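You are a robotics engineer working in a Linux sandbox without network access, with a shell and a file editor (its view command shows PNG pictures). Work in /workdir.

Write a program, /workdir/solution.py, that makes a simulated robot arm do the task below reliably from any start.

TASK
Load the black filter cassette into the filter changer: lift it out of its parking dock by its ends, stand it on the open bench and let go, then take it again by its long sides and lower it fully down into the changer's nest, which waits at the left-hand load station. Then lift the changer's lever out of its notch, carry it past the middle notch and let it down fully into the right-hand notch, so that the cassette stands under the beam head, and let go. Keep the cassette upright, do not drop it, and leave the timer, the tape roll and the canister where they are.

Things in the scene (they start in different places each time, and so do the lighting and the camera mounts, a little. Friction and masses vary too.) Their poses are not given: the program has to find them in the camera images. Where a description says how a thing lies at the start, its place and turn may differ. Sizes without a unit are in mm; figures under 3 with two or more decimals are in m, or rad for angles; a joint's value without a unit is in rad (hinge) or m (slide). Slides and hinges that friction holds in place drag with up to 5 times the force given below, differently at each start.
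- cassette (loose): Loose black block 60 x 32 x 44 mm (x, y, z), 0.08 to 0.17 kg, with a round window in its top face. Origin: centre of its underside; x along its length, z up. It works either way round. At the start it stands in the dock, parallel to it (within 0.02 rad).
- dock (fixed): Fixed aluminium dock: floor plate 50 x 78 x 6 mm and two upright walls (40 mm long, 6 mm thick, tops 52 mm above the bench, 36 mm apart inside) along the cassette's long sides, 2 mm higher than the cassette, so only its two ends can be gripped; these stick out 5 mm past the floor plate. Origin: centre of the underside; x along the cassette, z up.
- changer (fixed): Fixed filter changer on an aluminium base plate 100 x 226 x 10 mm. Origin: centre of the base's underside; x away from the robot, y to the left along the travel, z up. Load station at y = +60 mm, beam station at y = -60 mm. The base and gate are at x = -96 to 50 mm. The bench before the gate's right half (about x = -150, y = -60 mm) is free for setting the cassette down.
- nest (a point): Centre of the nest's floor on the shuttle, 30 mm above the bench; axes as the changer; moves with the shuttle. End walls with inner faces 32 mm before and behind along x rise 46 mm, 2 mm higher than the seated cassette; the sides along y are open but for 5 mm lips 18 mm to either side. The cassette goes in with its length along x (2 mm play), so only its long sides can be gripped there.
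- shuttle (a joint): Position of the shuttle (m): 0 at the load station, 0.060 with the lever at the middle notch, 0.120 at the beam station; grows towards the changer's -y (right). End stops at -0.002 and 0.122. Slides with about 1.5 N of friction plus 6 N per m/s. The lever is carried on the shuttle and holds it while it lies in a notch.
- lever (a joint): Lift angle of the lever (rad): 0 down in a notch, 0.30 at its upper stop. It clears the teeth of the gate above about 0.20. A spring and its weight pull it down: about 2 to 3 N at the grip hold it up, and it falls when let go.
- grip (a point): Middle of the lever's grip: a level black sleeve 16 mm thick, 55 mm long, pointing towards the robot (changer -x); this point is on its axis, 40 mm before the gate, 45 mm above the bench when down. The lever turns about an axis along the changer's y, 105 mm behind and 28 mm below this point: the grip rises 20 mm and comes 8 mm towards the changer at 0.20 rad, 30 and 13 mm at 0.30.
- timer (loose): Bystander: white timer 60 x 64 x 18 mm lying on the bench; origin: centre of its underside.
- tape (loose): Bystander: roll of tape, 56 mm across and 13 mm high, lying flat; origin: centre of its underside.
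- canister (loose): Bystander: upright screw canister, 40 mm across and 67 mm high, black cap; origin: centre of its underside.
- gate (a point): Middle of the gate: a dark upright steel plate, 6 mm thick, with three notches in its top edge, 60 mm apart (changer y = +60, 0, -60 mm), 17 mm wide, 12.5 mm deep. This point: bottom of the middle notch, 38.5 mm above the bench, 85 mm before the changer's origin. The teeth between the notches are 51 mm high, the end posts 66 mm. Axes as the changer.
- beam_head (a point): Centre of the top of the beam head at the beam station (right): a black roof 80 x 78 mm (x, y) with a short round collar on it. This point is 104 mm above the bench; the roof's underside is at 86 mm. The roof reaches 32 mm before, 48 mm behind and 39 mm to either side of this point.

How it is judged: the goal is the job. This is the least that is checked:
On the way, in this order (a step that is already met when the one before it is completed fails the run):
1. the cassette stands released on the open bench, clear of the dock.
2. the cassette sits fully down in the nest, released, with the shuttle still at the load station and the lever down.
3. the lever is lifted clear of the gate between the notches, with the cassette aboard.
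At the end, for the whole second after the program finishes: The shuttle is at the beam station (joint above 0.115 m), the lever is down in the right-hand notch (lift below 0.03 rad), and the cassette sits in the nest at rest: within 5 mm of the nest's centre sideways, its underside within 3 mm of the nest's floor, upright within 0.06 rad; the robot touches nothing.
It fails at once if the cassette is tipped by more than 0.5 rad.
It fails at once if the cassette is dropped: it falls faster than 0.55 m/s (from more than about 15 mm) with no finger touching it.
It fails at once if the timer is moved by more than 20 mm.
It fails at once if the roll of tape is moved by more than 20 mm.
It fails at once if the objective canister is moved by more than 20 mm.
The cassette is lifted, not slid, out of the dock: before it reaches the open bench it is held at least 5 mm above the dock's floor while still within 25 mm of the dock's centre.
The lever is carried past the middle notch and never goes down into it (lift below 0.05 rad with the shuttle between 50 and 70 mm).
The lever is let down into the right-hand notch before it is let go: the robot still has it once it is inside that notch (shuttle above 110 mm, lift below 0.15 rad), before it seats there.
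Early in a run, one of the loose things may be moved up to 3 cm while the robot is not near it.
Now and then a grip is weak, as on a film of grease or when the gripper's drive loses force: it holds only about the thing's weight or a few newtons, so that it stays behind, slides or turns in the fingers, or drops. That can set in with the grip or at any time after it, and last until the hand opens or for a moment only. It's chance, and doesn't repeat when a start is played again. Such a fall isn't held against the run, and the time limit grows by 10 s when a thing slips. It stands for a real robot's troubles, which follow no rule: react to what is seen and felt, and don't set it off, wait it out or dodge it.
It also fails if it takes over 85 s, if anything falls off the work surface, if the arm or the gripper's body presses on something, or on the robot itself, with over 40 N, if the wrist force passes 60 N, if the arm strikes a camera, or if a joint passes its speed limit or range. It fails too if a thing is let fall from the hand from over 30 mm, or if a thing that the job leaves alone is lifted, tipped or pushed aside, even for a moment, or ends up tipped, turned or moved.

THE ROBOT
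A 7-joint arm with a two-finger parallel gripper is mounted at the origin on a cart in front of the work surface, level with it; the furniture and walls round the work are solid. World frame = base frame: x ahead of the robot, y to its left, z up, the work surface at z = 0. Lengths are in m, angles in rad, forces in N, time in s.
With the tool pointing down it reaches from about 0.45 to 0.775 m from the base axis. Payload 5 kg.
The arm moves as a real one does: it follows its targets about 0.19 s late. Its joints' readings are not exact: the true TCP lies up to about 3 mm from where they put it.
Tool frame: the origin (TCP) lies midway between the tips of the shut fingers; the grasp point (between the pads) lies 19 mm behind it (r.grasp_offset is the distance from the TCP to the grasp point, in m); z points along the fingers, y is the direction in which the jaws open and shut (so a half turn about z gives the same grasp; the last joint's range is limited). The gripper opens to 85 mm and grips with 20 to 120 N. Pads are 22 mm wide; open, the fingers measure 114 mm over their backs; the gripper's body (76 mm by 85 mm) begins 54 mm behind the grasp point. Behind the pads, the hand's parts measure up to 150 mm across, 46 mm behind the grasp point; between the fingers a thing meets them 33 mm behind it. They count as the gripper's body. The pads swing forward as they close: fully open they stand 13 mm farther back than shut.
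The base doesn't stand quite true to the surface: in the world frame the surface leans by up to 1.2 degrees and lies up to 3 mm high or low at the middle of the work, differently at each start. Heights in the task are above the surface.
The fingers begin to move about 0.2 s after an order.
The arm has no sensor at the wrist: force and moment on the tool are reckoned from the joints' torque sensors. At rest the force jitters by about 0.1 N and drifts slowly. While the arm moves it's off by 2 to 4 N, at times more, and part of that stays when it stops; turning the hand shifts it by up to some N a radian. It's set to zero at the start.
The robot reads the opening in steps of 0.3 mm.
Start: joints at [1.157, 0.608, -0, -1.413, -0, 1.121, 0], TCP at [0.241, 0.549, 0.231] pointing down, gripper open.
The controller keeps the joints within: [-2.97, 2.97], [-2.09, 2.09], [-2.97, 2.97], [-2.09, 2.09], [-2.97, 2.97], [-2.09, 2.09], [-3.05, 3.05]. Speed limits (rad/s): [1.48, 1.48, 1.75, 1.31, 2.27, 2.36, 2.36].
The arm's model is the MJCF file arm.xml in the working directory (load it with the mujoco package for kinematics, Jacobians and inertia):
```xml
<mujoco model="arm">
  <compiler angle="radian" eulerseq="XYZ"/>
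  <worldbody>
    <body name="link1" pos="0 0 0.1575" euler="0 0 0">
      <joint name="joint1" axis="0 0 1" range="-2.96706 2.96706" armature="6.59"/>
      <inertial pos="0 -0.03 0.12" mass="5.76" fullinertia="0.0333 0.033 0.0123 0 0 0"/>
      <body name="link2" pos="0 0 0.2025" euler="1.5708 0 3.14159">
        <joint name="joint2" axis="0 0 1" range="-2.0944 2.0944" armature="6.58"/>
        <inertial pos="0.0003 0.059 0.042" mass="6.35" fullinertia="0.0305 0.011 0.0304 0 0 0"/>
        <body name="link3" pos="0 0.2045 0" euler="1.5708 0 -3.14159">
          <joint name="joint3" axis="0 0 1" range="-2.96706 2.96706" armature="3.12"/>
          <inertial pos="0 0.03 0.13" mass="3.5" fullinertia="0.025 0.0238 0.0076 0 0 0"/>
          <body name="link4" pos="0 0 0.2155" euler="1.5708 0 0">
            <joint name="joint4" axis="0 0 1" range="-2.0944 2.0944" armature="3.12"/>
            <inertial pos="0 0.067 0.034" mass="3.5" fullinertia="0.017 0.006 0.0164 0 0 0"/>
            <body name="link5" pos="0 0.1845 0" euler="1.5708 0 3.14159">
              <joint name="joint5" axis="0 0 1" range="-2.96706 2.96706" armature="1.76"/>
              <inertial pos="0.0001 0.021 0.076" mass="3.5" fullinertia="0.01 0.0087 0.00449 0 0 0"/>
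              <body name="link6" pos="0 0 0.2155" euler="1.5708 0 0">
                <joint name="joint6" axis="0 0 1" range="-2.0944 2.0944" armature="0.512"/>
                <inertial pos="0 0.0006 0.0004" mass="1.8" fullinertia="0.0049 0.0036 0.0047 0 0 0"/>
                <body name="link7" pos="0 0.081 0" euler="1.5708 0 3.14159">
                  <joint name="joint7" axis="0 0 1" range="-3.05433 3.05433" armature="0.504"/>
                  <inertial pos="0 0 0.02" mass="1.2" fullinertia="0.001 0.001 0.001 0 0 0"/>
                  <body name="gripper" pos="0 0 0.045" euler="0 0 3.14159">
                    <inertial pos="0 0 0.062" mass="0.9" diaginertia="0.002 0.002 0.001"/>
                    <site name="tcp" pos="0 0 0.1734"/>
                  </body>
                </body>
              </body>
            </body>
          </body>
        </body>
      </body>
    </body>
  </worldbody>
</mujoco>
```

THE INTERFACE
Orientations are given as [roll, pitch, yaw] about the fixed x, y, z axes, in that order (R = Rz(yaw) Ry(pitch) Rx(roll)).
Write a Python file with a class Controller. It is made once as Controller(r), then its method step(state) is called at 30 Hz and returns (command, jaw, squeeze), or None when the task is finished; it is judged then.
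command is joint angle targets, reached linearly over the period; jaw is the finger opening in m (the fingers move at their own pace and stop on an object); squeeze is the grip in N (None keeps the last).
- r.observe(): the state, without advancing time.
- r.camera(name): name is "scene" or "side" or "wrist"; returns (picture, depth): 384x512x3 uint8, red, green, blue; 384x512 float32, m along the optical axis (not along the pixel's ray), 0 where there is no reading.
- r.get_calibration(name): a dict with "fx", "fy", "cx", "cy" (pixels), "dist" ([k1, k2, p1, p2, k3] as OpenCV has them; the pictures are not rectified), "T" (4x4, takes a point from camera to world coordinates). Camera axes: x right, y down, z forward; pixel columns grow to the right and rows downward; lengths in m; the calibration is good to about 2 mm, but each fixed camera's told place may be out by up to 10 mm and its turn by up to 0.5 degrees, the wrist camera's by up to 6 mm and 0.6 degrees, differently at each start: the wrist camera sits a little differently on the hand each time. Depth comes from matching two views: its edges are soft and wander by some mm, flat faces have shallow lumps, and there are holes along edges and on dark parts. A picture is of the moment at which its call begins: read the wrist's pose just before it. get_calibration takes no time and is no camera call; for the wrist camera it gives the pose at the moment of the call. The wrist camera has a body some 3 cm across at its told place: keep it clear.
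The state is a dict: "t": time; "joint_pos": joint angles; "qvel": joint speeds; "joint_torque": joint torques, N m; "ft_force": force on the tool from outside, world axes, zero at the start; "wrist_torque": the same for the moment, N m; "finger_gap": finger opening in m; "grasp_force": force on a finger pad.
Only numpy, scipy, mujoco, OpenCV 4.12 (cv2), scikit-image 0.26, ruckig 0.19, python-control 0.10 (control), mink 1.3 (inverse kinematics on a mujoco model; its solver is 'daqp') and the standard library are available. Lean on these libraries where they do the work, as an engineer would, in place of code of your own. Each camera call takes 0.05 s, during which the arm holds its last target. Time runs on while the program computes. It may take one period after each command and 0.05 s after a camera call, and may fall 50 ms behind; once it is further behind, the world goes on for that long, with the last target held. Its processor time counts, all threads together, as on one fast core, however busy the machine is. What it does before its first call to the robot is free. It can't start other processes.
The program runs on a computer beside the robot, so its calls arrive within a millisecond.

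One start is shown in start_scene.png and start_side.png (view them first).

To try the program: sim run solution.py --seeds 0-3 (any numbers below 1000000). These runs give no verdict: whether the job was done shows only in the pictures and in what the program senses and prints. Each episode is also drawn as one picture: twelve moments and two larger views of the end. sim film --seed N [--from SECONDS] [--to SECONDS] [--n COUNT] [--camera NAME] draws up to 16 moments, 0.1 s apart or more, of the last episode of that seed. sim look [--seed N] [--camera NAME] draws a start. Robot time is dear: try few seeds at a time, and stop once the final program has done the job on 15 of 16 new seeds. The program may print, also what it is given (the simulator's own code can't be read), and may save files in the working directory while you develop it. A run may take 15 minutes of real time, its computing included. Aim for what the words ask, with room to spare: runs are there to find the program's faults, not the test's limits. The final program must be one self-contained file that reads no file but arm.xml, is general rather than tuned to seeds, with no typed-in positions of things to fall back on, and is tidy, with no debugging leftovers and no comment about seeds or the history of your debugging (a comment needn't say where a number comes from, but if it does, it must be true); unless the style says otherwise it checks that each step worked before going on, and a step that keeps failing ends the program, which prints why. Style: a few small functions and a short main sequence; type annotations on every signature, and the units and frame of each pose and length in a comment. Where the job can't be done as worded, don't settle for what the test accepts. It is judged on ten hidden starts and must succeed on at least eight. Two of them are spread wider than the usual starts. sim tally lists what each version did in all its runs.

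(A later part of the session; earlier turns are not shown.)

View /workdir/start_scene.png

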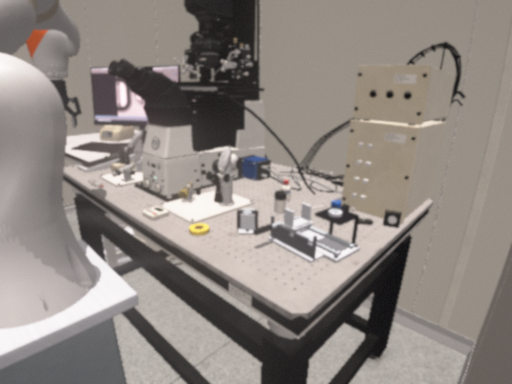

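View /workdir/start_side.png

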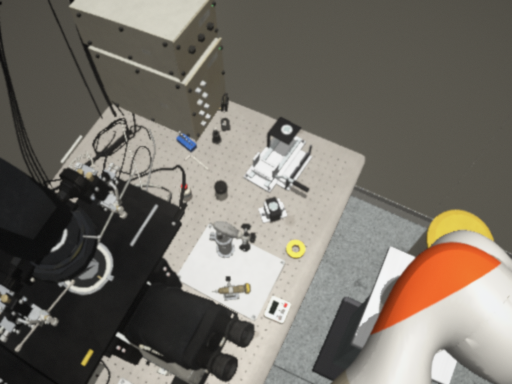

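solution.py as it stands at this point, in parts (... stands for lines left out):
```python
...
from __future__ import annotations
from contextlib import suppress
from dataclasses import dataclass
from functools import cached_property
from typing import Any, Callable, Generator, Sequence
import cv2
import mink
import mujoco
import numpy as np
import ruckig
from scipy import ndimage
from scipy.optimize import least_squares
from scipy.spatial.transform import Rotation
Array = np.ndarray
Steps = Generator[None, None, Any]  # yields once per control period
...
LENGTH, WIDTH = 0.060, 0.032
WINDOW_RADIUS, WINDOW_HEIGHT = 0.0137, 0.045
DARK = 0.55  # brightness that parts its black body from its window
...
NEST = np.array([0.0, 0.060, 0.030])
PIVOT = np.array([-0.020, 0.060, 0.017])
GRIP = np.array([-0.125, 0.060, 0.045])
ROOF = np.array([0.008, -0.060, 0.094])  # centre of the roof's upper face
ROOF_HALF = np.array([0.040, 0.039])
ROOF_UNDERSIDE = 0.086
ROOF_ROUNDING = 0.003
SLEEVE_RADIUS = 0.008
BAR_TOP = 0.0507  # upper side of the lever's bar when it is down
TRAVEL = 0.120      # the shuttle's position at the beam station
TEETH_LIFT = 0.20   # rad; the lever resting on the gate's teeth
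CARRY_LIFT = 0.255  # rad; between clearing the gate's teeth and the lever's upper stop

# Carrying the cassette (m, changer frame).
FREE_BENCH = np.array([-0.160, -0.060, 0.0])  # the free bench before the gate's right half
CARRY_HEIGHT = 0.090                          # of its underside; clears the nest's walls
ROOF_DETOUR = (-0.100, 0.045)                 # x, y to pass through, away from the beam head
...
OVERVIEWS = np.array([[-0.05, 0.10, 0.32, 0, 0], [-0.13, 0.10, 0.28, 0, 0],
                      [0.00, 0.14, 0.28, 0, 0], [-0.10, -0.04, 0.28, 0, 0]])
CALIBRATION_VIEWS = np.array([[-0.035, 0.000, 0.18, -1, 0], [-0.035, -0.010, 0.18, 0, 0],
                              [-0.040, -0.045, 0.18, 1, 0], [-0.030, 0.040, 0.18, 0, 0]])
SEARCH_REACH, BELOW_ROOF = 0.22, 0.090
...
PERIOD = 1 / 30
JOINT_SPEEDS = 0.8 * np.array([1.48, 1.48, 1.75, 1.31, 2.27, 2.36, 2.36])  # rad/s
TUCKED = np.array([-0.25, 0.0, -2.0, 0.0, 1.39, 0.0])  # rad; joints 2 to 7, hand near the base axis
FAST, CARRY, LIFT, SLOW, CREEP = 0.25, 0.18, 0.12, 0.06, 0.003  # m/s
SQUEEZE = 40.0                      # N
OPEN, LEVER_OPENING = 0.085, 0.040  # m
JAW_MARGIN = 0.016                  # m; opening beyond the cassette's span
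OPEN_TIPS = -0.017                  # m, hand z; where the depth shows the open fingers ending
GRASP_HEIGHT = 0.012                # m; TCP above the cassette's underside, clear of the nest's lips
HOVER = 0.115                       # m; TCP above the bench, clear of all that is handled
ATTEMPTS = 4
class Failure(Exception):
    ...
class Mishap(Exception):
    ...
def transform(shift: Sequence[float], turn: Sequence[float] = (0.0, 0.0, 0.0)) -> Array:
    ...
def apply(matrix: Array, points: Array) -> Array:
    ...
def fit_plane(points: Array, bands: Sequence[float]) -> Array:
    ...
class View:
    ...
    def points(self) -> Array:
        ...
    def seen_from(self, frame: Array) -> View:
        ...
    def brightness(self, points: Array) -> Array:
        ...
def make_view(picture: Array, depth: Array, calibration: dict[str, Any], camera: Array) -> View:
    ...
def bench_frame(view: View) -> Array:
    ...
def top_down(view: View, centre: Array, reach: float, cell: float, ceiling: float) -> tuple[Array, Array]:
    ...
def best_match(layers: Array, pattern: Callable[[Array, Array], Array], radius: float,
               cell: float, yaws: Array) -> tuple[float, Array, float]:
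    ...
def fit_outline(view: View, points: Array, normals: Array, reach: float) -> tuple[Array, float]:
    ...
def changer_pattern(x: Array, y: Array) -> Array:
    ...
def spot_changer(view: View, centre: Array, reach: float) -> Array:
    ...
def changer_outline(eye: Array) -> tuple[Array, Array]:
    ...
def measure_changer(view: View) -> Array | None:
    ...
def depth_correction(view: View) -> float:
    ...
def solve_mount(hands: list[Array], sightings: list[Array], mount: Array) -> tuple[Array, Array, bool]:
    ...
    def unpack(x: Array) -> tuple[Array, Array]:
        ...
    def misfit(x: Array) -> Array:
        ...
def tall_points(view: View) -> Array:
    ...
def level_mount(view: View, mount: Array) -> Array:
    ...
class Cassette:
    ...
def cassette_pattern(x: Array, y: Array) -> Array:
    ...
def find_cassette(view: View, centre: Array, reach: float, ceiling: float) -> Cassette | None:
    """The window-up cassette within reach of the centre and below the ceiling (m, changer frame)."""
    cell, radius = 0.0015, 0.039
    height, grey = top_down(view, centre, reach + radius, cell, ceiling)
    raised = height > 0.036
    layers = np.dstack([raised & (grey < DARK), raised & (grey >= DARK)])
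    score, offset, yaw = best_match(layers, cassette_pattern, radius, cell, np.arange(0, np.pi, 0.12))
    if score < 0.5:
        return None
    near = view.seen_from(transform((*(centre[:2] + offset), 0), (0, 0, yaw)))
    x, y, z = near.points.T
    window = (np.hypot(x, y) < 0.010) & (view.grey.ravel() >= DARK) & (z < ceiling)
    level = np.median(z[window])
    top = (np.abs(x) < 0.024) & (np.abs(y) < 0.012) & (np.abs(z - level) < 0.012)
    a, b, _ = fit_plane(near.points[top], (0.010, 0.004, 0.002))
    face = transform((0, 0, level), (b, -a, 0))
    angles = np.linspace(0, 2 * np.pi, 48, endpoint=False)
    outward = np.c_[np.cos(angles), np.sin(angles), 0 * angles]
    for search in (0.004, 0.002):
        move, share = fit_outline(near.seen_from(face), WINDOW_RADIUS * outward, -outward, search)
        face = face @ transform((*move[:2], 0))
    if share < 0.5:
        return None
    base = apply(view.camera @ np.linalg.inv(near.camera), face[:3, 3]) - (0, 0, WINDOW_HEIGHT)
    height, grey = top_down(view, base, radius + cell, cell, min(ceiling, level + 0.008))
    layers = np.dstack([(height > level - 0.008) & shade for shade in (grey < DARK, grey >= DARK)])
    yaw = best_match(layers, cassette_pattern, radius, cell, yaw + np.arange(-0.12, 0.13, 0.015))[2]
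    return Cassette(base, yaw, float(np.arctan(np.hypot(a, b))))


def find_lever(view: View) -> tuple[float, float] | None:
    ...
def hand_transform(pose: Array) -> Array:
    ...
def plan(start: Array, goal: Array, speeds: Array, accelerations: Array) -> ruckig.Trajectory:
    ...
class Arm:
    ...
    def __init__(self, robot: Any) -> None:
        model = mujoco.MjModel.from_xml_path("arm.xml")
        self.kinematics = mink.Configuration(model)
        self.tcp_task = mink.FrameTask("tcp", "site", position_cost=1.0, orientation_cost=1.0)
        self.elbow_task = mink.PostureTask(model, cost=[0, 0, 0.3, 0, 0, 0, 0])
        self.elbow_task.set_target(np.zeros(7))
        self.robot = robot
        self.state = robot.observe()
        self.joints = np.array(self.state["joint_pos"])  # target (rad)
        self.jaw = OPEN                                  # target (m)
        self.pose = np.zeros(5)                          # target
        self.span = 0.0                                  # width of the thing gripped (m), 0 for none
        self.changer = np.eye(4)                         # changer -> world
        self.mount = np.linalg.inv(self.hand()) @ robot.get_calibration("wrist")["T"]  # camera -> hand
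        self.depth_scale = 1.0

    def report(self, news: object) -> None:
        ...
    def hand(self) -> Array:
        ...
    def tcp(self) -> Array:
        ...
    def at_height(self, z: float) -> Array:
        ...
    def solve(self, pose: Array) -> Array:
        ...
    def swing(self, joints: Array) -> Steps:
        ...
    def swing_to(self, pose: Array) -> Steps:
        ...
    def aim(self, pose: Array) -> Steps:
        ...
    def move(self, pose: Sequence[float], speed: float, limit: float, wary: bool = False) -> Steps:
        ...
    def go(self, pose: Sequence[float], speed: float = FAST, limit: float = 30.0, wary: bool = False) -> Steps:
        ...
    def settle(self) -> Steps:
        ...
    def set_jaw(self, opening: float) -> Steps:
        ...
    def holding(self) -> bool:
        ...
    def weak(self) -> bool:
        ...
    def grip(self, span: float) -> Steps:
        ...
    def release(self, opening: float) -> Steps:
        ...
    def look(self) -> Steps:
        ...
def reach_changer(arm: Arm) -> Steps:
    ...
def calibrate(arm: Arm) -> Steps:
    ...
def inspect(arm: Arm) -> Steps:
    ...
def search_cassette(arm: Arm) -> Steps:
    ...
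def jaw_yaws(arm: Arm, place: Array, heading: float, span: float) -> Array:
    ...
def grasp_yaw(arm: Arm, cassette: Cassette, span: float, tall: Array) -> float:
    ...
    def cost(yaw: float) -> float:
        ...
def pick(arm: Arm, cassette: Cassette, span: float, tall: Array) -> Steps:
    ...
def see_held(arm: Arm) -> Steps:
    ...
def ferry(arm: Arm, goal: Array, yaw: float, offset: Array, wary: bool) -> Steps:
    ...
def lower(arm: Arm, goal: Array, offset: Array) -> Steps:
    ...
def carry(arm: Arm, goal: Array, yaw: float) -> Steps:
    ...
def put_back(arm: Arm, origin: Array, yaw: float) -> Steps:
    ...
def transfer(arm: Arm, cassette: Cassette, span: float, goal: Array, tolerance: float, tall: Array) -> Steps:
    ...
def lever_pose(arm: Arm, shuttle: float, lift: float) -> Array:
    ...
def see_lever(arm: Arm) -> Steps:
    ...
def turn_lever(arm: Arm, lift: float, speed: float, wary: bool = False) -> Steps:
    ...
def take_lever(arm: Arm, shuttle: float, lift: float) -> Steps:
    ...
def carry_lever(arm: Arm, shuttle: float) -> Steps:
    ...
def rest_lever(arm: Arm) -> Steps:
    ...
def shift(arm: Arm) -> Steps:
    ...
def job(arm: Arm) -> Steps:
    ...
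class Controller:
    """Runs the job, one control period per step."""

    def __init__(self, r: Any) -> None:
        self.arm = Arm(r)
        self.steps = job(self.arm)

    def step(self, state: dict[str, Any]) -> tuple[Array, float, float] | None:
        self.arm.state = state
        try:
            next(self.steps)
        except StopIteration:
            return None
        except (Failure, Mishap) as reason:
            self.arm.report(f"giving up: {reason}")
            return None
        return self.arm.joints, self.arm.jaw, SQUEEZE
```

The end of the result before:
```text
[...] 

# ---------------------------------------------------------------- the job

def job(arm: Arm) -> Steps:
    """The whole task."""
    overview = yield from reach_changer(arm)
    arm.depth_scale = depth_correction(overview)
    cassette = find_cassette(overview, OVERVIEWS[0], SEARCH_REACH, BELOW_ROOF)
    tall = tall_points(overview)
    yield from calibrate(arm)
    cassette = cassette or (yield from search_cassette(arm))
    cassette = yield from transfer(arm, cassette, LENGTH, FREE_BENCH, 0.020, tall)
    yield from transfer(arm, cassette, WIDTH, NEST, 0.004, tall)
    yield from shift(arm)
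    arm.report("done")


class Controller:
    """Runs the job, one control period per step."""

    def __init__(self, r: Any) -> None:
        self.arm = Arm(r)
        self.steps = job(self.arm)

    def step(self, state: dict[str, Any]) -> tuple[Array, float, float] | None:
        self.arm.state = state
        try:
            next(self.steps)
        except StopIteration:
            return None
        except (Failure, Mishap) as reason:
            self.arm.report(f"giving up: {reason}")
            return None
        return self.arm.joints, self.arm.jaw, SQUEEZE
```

```bash
cd /workdir; python - <<'E'
s=open('solution.py').read()
def rep(a,b):
    global s
    assert s.count(a)==1,(a,s.count(a)); s=s.replace(a,b)
rep("    level = np.median(z[window])\n","    if window.sum() < 30:\n        return None\n    level = np.median(z[window])\n")
rep("BAR_TOP = 0.0507  #","BAR_TOP = 0.0507    #")
rep("        self.depth_scale = 1.0\n","        self.depth_scale = 1.0                           # factor on the wrist camera's depth\n")
rep("    def step(self, state: dict[str, Any]) -> tuple[Array, float, float] | None:\n","    def step(self, state: dict[str, Any]) -> tuple[Array, float, float] | None:\n        \"\"\"Joint targets (rad), opening (m) and squeeze (N); None when the job has ended.\"\"\"\n")
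open('solution.py','w').write(s)
E
sed -n 212,345p solution.py; sim run solution.py --seeds 100-103; sim run solution.py --seeds 104-107
```

```text
def changer_pattern(x: Array, y: Array) -> Array:
    """Weights for the layers (bench or base, raised part, roof) at x, y (m, changer frame)."""
    roof = (np.abs(x - ROOF[0]) < ROOF_HALF[0]) & (np.abs(y - ROOF[1]) < ROOF_HALF[1])
    nest = (np.abs(x) < 0.038) & (np.abs(y - NEST[1]) < 0.022)
    gate = (np.abs(x + 0.085) < 0.005) & (np.abs(y) < 0.075)
    lever = (np.abs(x + 0.110) < 0.043) & (np.abs(y - GRIP[1]) < SLEEVE_RADIUS)
    raised = nest | gate | lever
    low = (np.abs(x + 0.050) < 0.115) & (np.abs(y) < 0.115) & ~roof & ~raised
    return np.dstack([0.1 * low, 1.5 * raised - 0.2 * low, 1.0 * roof - 0.5 * low])


def spot_changer(view: View, centre: Array, reach: float) -> Array:
    """Rough changer frame (transform to the view's frame), within reach (m) of the centre."""
    cell, radius = 0.004, 0.19
    bench = bench_frame(view)
    height, _ = top_down(view.seen_from(bench), centre, reach + radius, cell, 2.0)
    layers = np.dstack([np.abs(height - 0.004) < 0.016, np.abs(height - 0.050) < 0.030,
                        np.abs(height - 0.097) < 0.017])
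    score, offset, yaw = best_match(layers, changer_pattern, radius, cell, np.arange(-0.9, 0.91, 0.04))
    if score < 0.35:
        raise Failure("the changer is not in sight")
    return bench @ transform((*(centre[:2] + offset), 0), (0, 0, yaw))


def changer_outline(eye: Array) -> tuple[Array, Array]:
    """Points (m) and normals on the outline of the roof and the lever's sleeve, as seen
    from the eye with the shuttle at the load station; all in the changer frame."""
    edges = [(GRIP, np.array([0.0, side, 0.0]), SLEEVE_RADIUS, 0.020) for side in (-1, 1)]
    for normal in np.array([[-1.0, 0, 0], [1.0, 0, 0], [0, -1.0, 0], [0, 1.0, 0]]):
        axis = ROOF + normal * np.r_[ROOF_HALF - ROOF_ROUNDING, 0] - (0, 0, ROOF_ROUNDING)
        if (eye - axis) @ normal > 0:
            axis[2] = ROOF_UNDERSIDE + ROOF_ROUNDING
        edges.append((axis, normal, ROOF_ROUNDING, 0.030))
    points, normals = [], []
    for axis, normal, radius, half_length in edges:
        along = np.cross(normal, (0, 0, 1))
        grazing = np.cross(eye - axis, along)
        rim = axis + radius * grazing / np.linalg.norm(grazing)
        points += [rim + s * along for s in np.linspace(-half_length, half_length, 30)]
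        normals += [normal] * 30
    return np.array(points), np.array(normals)


def measure_changer(view: View) -> Array | None:
    """Exact changer frame (transform) in a wrist view that is placed in a rough one."""
    frame = bench_frame(view)
    for reach in (0.010, 0.005, 0.003, 0.003):
        placed = view.seen_from(frame)
        (x, y, yaw), share = fit_outline(placed, *changer_outline(placed.camera[:3, 3]), reach)
        frame = frame @ transform((x, y, 0), (0, 0, yaw))
    return frame if share > 0.5 else None


def depth_correction(view: View) -> float:
    """Factor on the depth that gives the roof its true height; the view is in the changer frame."""
    x, y, z = (view.points - ROOF).T
    roof = (np.abs(x) < 0.030) & (np.abs(y) < 0.030) & (np.abs(z) < 0.004)
    if roof.sum() < 200:
        raise Failure("the beam head's roof is not in sight")
    return float(ROOF[2] / (ROOF[2] + np.median(z[roof])))


def solve_mount(hands: list[Array], sightings: list[Array], mount: Array) -> tuple[Array, Array, bool]:
    """Hand-eye calibration from the transforms hand -> world and changer -> camera of several
    views, starting at the told mount.  Returns camera -> hand, changer -> world, and whether
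    the views agree.  Each misfit is divided by its expected size (m or rad)."""
    first = hands[0] @ mount @ sightings[0]

    def unpack(x: Array) -> tuple[Array, Array]:
        return mount @ transform(x[:3], x[3:6]), first @ transform(x[6:9], x[9:])

    def misfit(x: Array) -> Array:
        camera, changer = unpack(x)
        terms = [x[:3] / 0.004, x[3:6] / 0.008]
        for hand, sighting in zip(hands, sightings):
            error = np.linalg.inv(changer) @ hand @ camera @ sighting
            terms.append((apply(error, NEST) - NEST) / 0.0003)
            terms.append(Rotation.from_matrix(error[:3, :3]).as_rotvec() / (0.0005, 0.0005, 0.002))
        return np.concatenate(terms)

    fit = least_squares(misfit, np.zeros(12), method="lm")
    return *unpack(fit.x), bool(np.abs(fit.fun[6:]).max() < 5)


def tall_points(view: View) -> Array:
    """x, y (n x 2; m, view's frame) of surfaces as high as the wrist camera passes when gripping."""
    solid = ndimage.morphological_gradient(view.cloud[..., 2], size=3).ravel() < 0.010
    return view.points[solid & (view.points[:, 2] > 0.11) & (view.points[:, 2] < 0.25), :2]


def level_mount(view: View, mount: Array) -> Array:
    """The mount (camera -> hand), shifted along the fingers so that the fully open fingertips
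    are seen where they belong.  Turning the hand about its axis cannot reveal this shift."""
    x, y, z = apply(mount, view.cloud.reshape(-1, 3)).T
    pads = (np.abs(x - 0.011) < 0.002) & (np.abs(np.abs(y) - 0.046) < 0.003) & (np.abs(z - OPEN_TIPS) < 0.020)
    if pads.sum() < 50:
        return mount
    return transform((0, 0, np.clip(OPEN_TIPS - np.percentile(z[pads], 98), -0.006, 0.006))) @ mount


@dataclass
class Cassette:
    """The cassette as seen, in the changer frame."""
    base: Array  # centre of its underside (m), taken to be straight below its window
    yaw: float   # direction of its length (rad), either way round
    tilt: float  # lean of its top face (rad)


def cassette_pattern(x: Array, y: Array) -> Array:
    """Weights for the layers (raised and dark, raised and bright) at x, y (m, from its centre)."""
    face = (np.abs(x) < LENGTH / 2) & (np.abs(y) < WIDTH / 2)
    distance = np.hypot(x, y)
    glass = distance < WINDOW_RADIUS - 0.002  # the metal ring round it may look dark or bright
    body, around = face & (distance > WINDOW_RADIUS), ~face & (distance < 0.038)
    return np.dstack([1.0 * body - 3.0 * glass - 0.3 * around, 2.0 * glass - 1.0 * body])


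def find_cassette(view: View, centre: Array, reach: float, ceiling: float) -> Cassette | None:
    """The window-up cassette within reach of the centre and below the ceiling (m, changer frame)."""
    cell, radius = 0.0015, 0.039
    height, grey = top_down(view, centre, reach + radius, cell, ceiling)
    raised = height > 0.036
    layers = np.dstack([raised & (grey < DARK), raised & (grey >= DARK)])
    score, offset, yaw = best_match(layers, cassette_pattern, radius, cell, np.arange(0, np.pi, 0.12))
    if score < 0.5:
        return None
    near = view.seen_from(transform((*(centre[:2] + offset), 0), (0, 0, yaw)))
    x, y, z = near.points.T
    window = (np.hypot(x, y) < 0.010) & (view.grey.ravel() >= DARK) & (z < ceiling)
    if window.sum() < 30:
        return None
    level = np.median(z[window])
    top = (np.abs(x) < 0.024) & (np.abs(y) < 0.012) & (np.abs(z - level) < 0.012)
    a, b, _ = fit_plane(near.points[top], (0.010, 0.004, 0.002))
seed 100: ran (52.16 s, 2.02 s of it while the program computed)
  peaks (forces smoothed over 0.04 s; joint_speed as a share of its limit): {'wrist_N': 11.93, 'joint_speed': 0.8}
  printed:
    50.8 s: done
seed 101: ran (52.43 s, 1.76 s of it while the program computed)
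  peaks (forces smoothed over 0.04 s; joint_speed as a share of its limit): {'wrist_N': 9.92, 'joint_speed': 0.8}
  printed:
    51.1 s: done
seed 102: ran (52.53 s, 2.02 s of it while the program computed)
  peaks (forces smoothed over 0.04 s; joint_speed as a share of its limit): {'wrist_N': 13.83, 'joint_speed': 0.8}
  printed:
    51.2 s: done
seed 103: ran (52.39 s, 1.96 s of it while the program computed)
  peaks (forces smoothed over 0.04 s; joint_speed as a share of its limit): {'wrist_N': 15.8, 'joint_speed': 0.8}
  printed:
    51.0 s: done
seed 100 drawn, picture: /workdir/pics/film_24_100.png
seed 101 drawn, picture: /workdir/pics/film_24_101.png
seed 102 drawn, picture: /workdir/pics/film_24_102.png
seed 103 drawn, picture: /workdir/pics/film_24_103.png
4 run
seed 104: ran (53.07 s, 2.0 s of it while the program computed)
  peaks (forces smoothed over 0.04 s; joint_speed as a share of its limit): {'wrist_N': 17.08, 'joint_speed': 0.8}
  printed:
    51.7 s: done
seed 105: ran (52.17 s, 2.13 s of it while the program computed)
  peaks (forces smoothed over 0.04 s; joint_speed as a share of its limit): {'wrist_N': 15.74, 'joint_speed': 0.8}
  printed:
    50.8 s: done
seed 106: ran (52.54 s, 1.91 s of it while the program computed)
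  peaks (forces smoothed over 0.04 s; joint_speed as a share of its limit): {'wrist_N': 14.24, 'joint_speed': 0.8}
  printed:
    51.2 s: done
seed 107: ran (52.45 s, 1.98 s of it while the program computed)
  peaks (forces smoothed over 0.04 s; joint_speed as a share of its limit): {'wrist_N': 13.58, 'joint_speed': 0.8}
  printed:
    51.1 s: done
seed 104 drawn, picture: /workdir/pics/film_28_104.png
seed 105 drawn, picture: /workdir/pics/film_28_105.png
seed 106 drawn, picture: /workdir/pics/film_28_106.png
seed 107 drawn, picture: /workdir/pics/film_28_107.png
4 run
```

```bash
cd /workdir; sim run solution.py --seeds 108-111; sim run solution.py --seeds 112-115; sim tally; python - <<'E'
import cv2,glob,numpy as np
ims=[]
for s in range(100,116):
    im=cv2.imread(glob.glob(f'pics/film_*_{s}.png')[0])[675:]
    im=cv2.resize(np.hstack([im[:330,100:500],im[60:390,780:1050]]),None,fx=.68,fy=.68,interpolation=cv2.INTER_AREA)
    cv2.putText(im,str(s),(4,215),0,.6,(0,0,255),2); ims.append(im)
cv2.imwrite('dev/a.png',np.vstack([np.hstack(ims[i:i+4]) for i in range(0,16,4)]))
E
```

View /workdir/dev/a.png

```text
seed 108: ran (51.59 s, 1.86 s of it while the program computed)
  peaks (forces smoothed over 0.04 s; joint_speed as a share of its limit): {'wrist_N': 14.05, 'joint_speed': 0.8}
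  printed:
    50.2 s: done
seed 109: ran (52.22 s, 2.02 s of it while the program computed)
  peaks (forces smoothed over 0.04 s; joint_speed as a share of its limit): {'wrist_N': 17.65, 'joint_speed': 0.8}
  printed:
    50.9 s: done
seed 110: ran (60.99 s, 2.17 s of it while the program computed)
  peaks (forces smoothed over 0.04 s; joint_speed as a share of its limit): {'wrist_N': 14.29, 'joint_speed': 0.8}
  printed:
    31.9 s: the grip has gone weak
    37.3 s: the cassette stands [-0.161 -0.121 -0.03 ] m from its goal
    59.6 s: done
seed 111: ran (52.92 s, 1.95 s of it while the program computed)
  peaks (forces smoothed over 0.04 s; joint_speed as a share of its limit): {'wrist_N': 15.7, 'joint_speed': 0.8}
  printed:
    51.6 s: done
seed 108 drawn, picture: /workdir/pics/film_32_108.png
seed 109 drawn, picture: /workdir/pics/film_32_109.png
seed 110 drawn, picture: /workdir/pics/film_32_110.png
seed 111 drawn, picture: /workdir/pics/film_32_111.png
4 run
seed 112: ran (52.23 s, 1.9 s of it while the program computed)
  peaks (forces smoothed over 0.04 s; joint_speed as a share of its limit): {'wrist_N': 18.97, 'joint_speed': 0.8}
  printed:
    50.9 s: done
seed 113: ran (52.33 s, 1.9 s of it while the program computed)
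  peaks (forces smoothed over 0.04 s; joint_speed as a share of its limit): {'wrist_N': 13.0, 'joint_speed': 0.8}
  printed:
    51.0 s: done
seed 114: ran (52.06 s, 1.96 s of it while the program computed)
  peaks (forces smoothed over 0.04 s; joint_speed as a share of its limit): {'wrist_N': 8.71, 'joint_speed': 0.8}
  printed:
    50.7 s: done
seed 115: ran (52.18 s, 1.88 s of it while the program computed)
  peaks (forces smoothed over 0.04 s; joint_speed as a share of its limit): {'wrist_N': 9.59, 'joint_speed': 0.8}
  printed:
    50.8 s: done
seed 112 drawn, picture: /workdir/pics/film_36_112.png
seed 113 drawn, picture: /workdir/pics/film_36_113.png
seed 114 drawn, picture: /workdir/pics/film_36_114.png
seed 115 drawn, picture: /workdir/pics/film_36_115.png
4 run
version 1, dev/p0.py: 4 runs, on seeds 0-3; peak wrist force 0 N, highest fall 0 mm, largest shift of a thing to be left alone 0 mm
version 2, dev/p1.py: 3 runs, on seeds 0-2; peak wrist force 2 N, highest fall 0 mm, largest shift of a thing to be left alone 0 mm
version 3, dev/run.py: 1 runs, on seeds 0; peak wrist force 57 N, highest fall 0 mm, largest shift of a thing to be left alone 0 mm
version 4, dev/run.py: 4 runs, on seeds 1-4; peak wrist force 17 N, highest fall 0 mm, largest shift of a thing to be left alone 0 mm
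version 5, dev/run.py: 5 runs, on seeds 4-8; peak wrist force 22 N, highest fall 0 mm, largest shift of a thing to be left alone 0 mm
version 6, dev/runi.py: 2 runs, on seeds 4,6; peak wrist force 16 N, highest fall 64 mm, largest shift of a thing to be left alone 0 mm
version 7, dev/runi.py: 1 runs, on seeds 6; peak wrist force 11 N, highest fall 0 mm, largest shift of a thing to be left alone 0 mm
version 8, solution.py as it stands: 16 runs, on seeds 100-115; peak wrist force 19 N, highest fall 0 mm, largest shift of a thing to be left alone 0 mm
```

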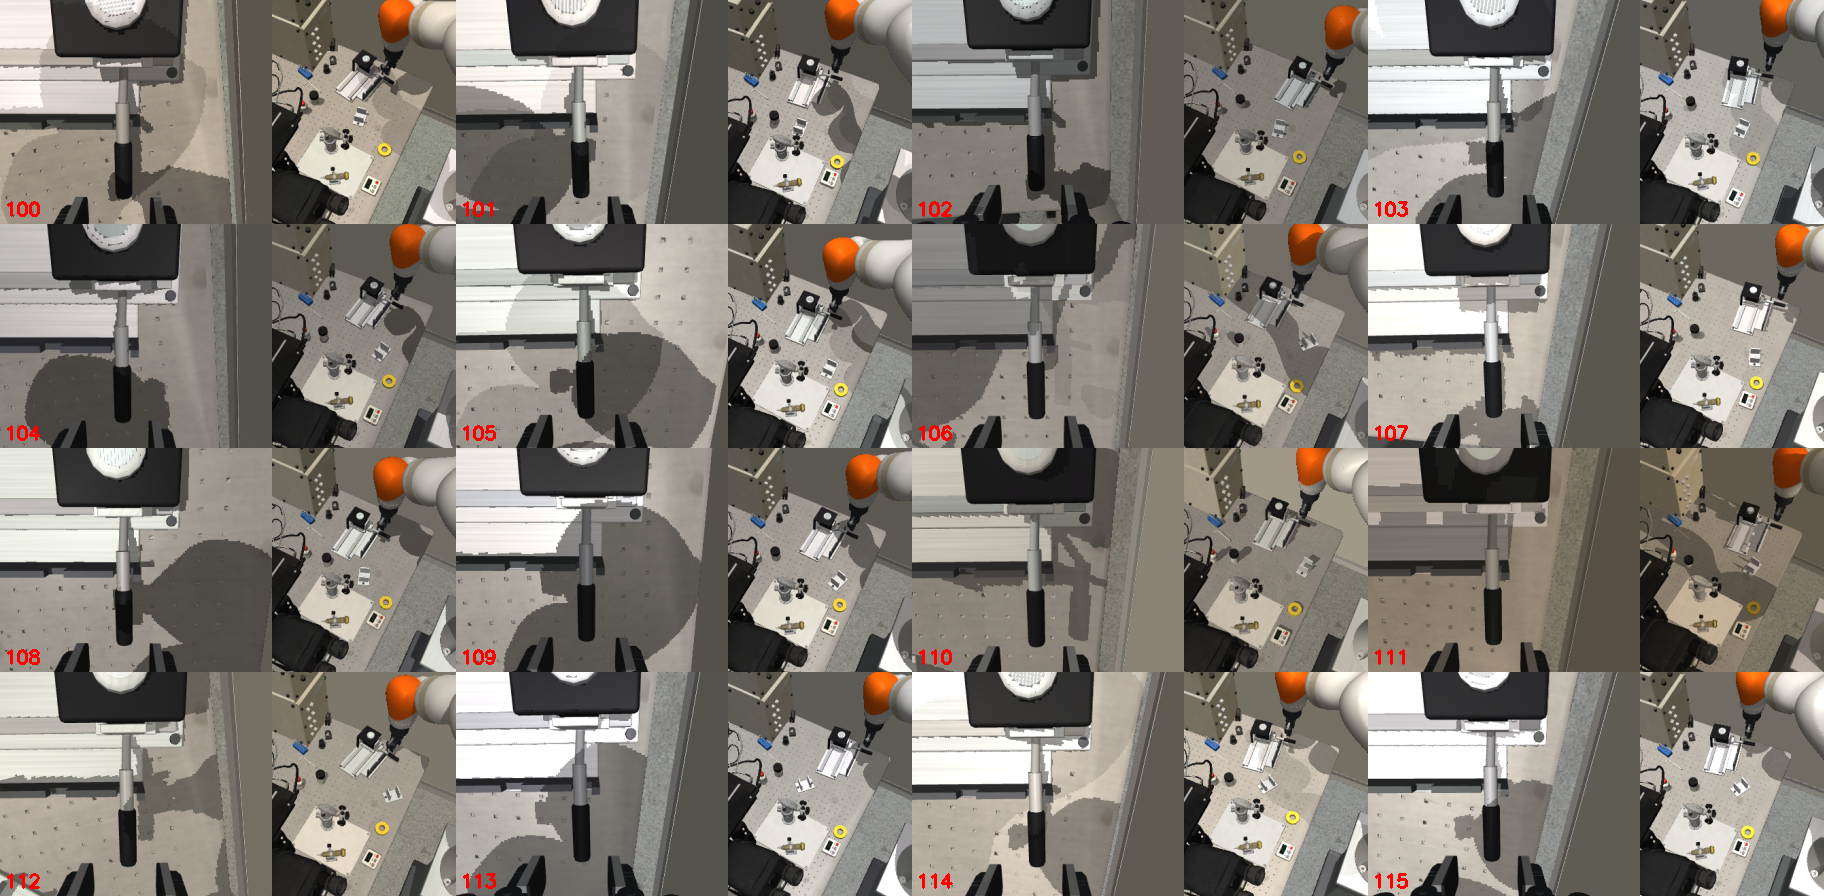

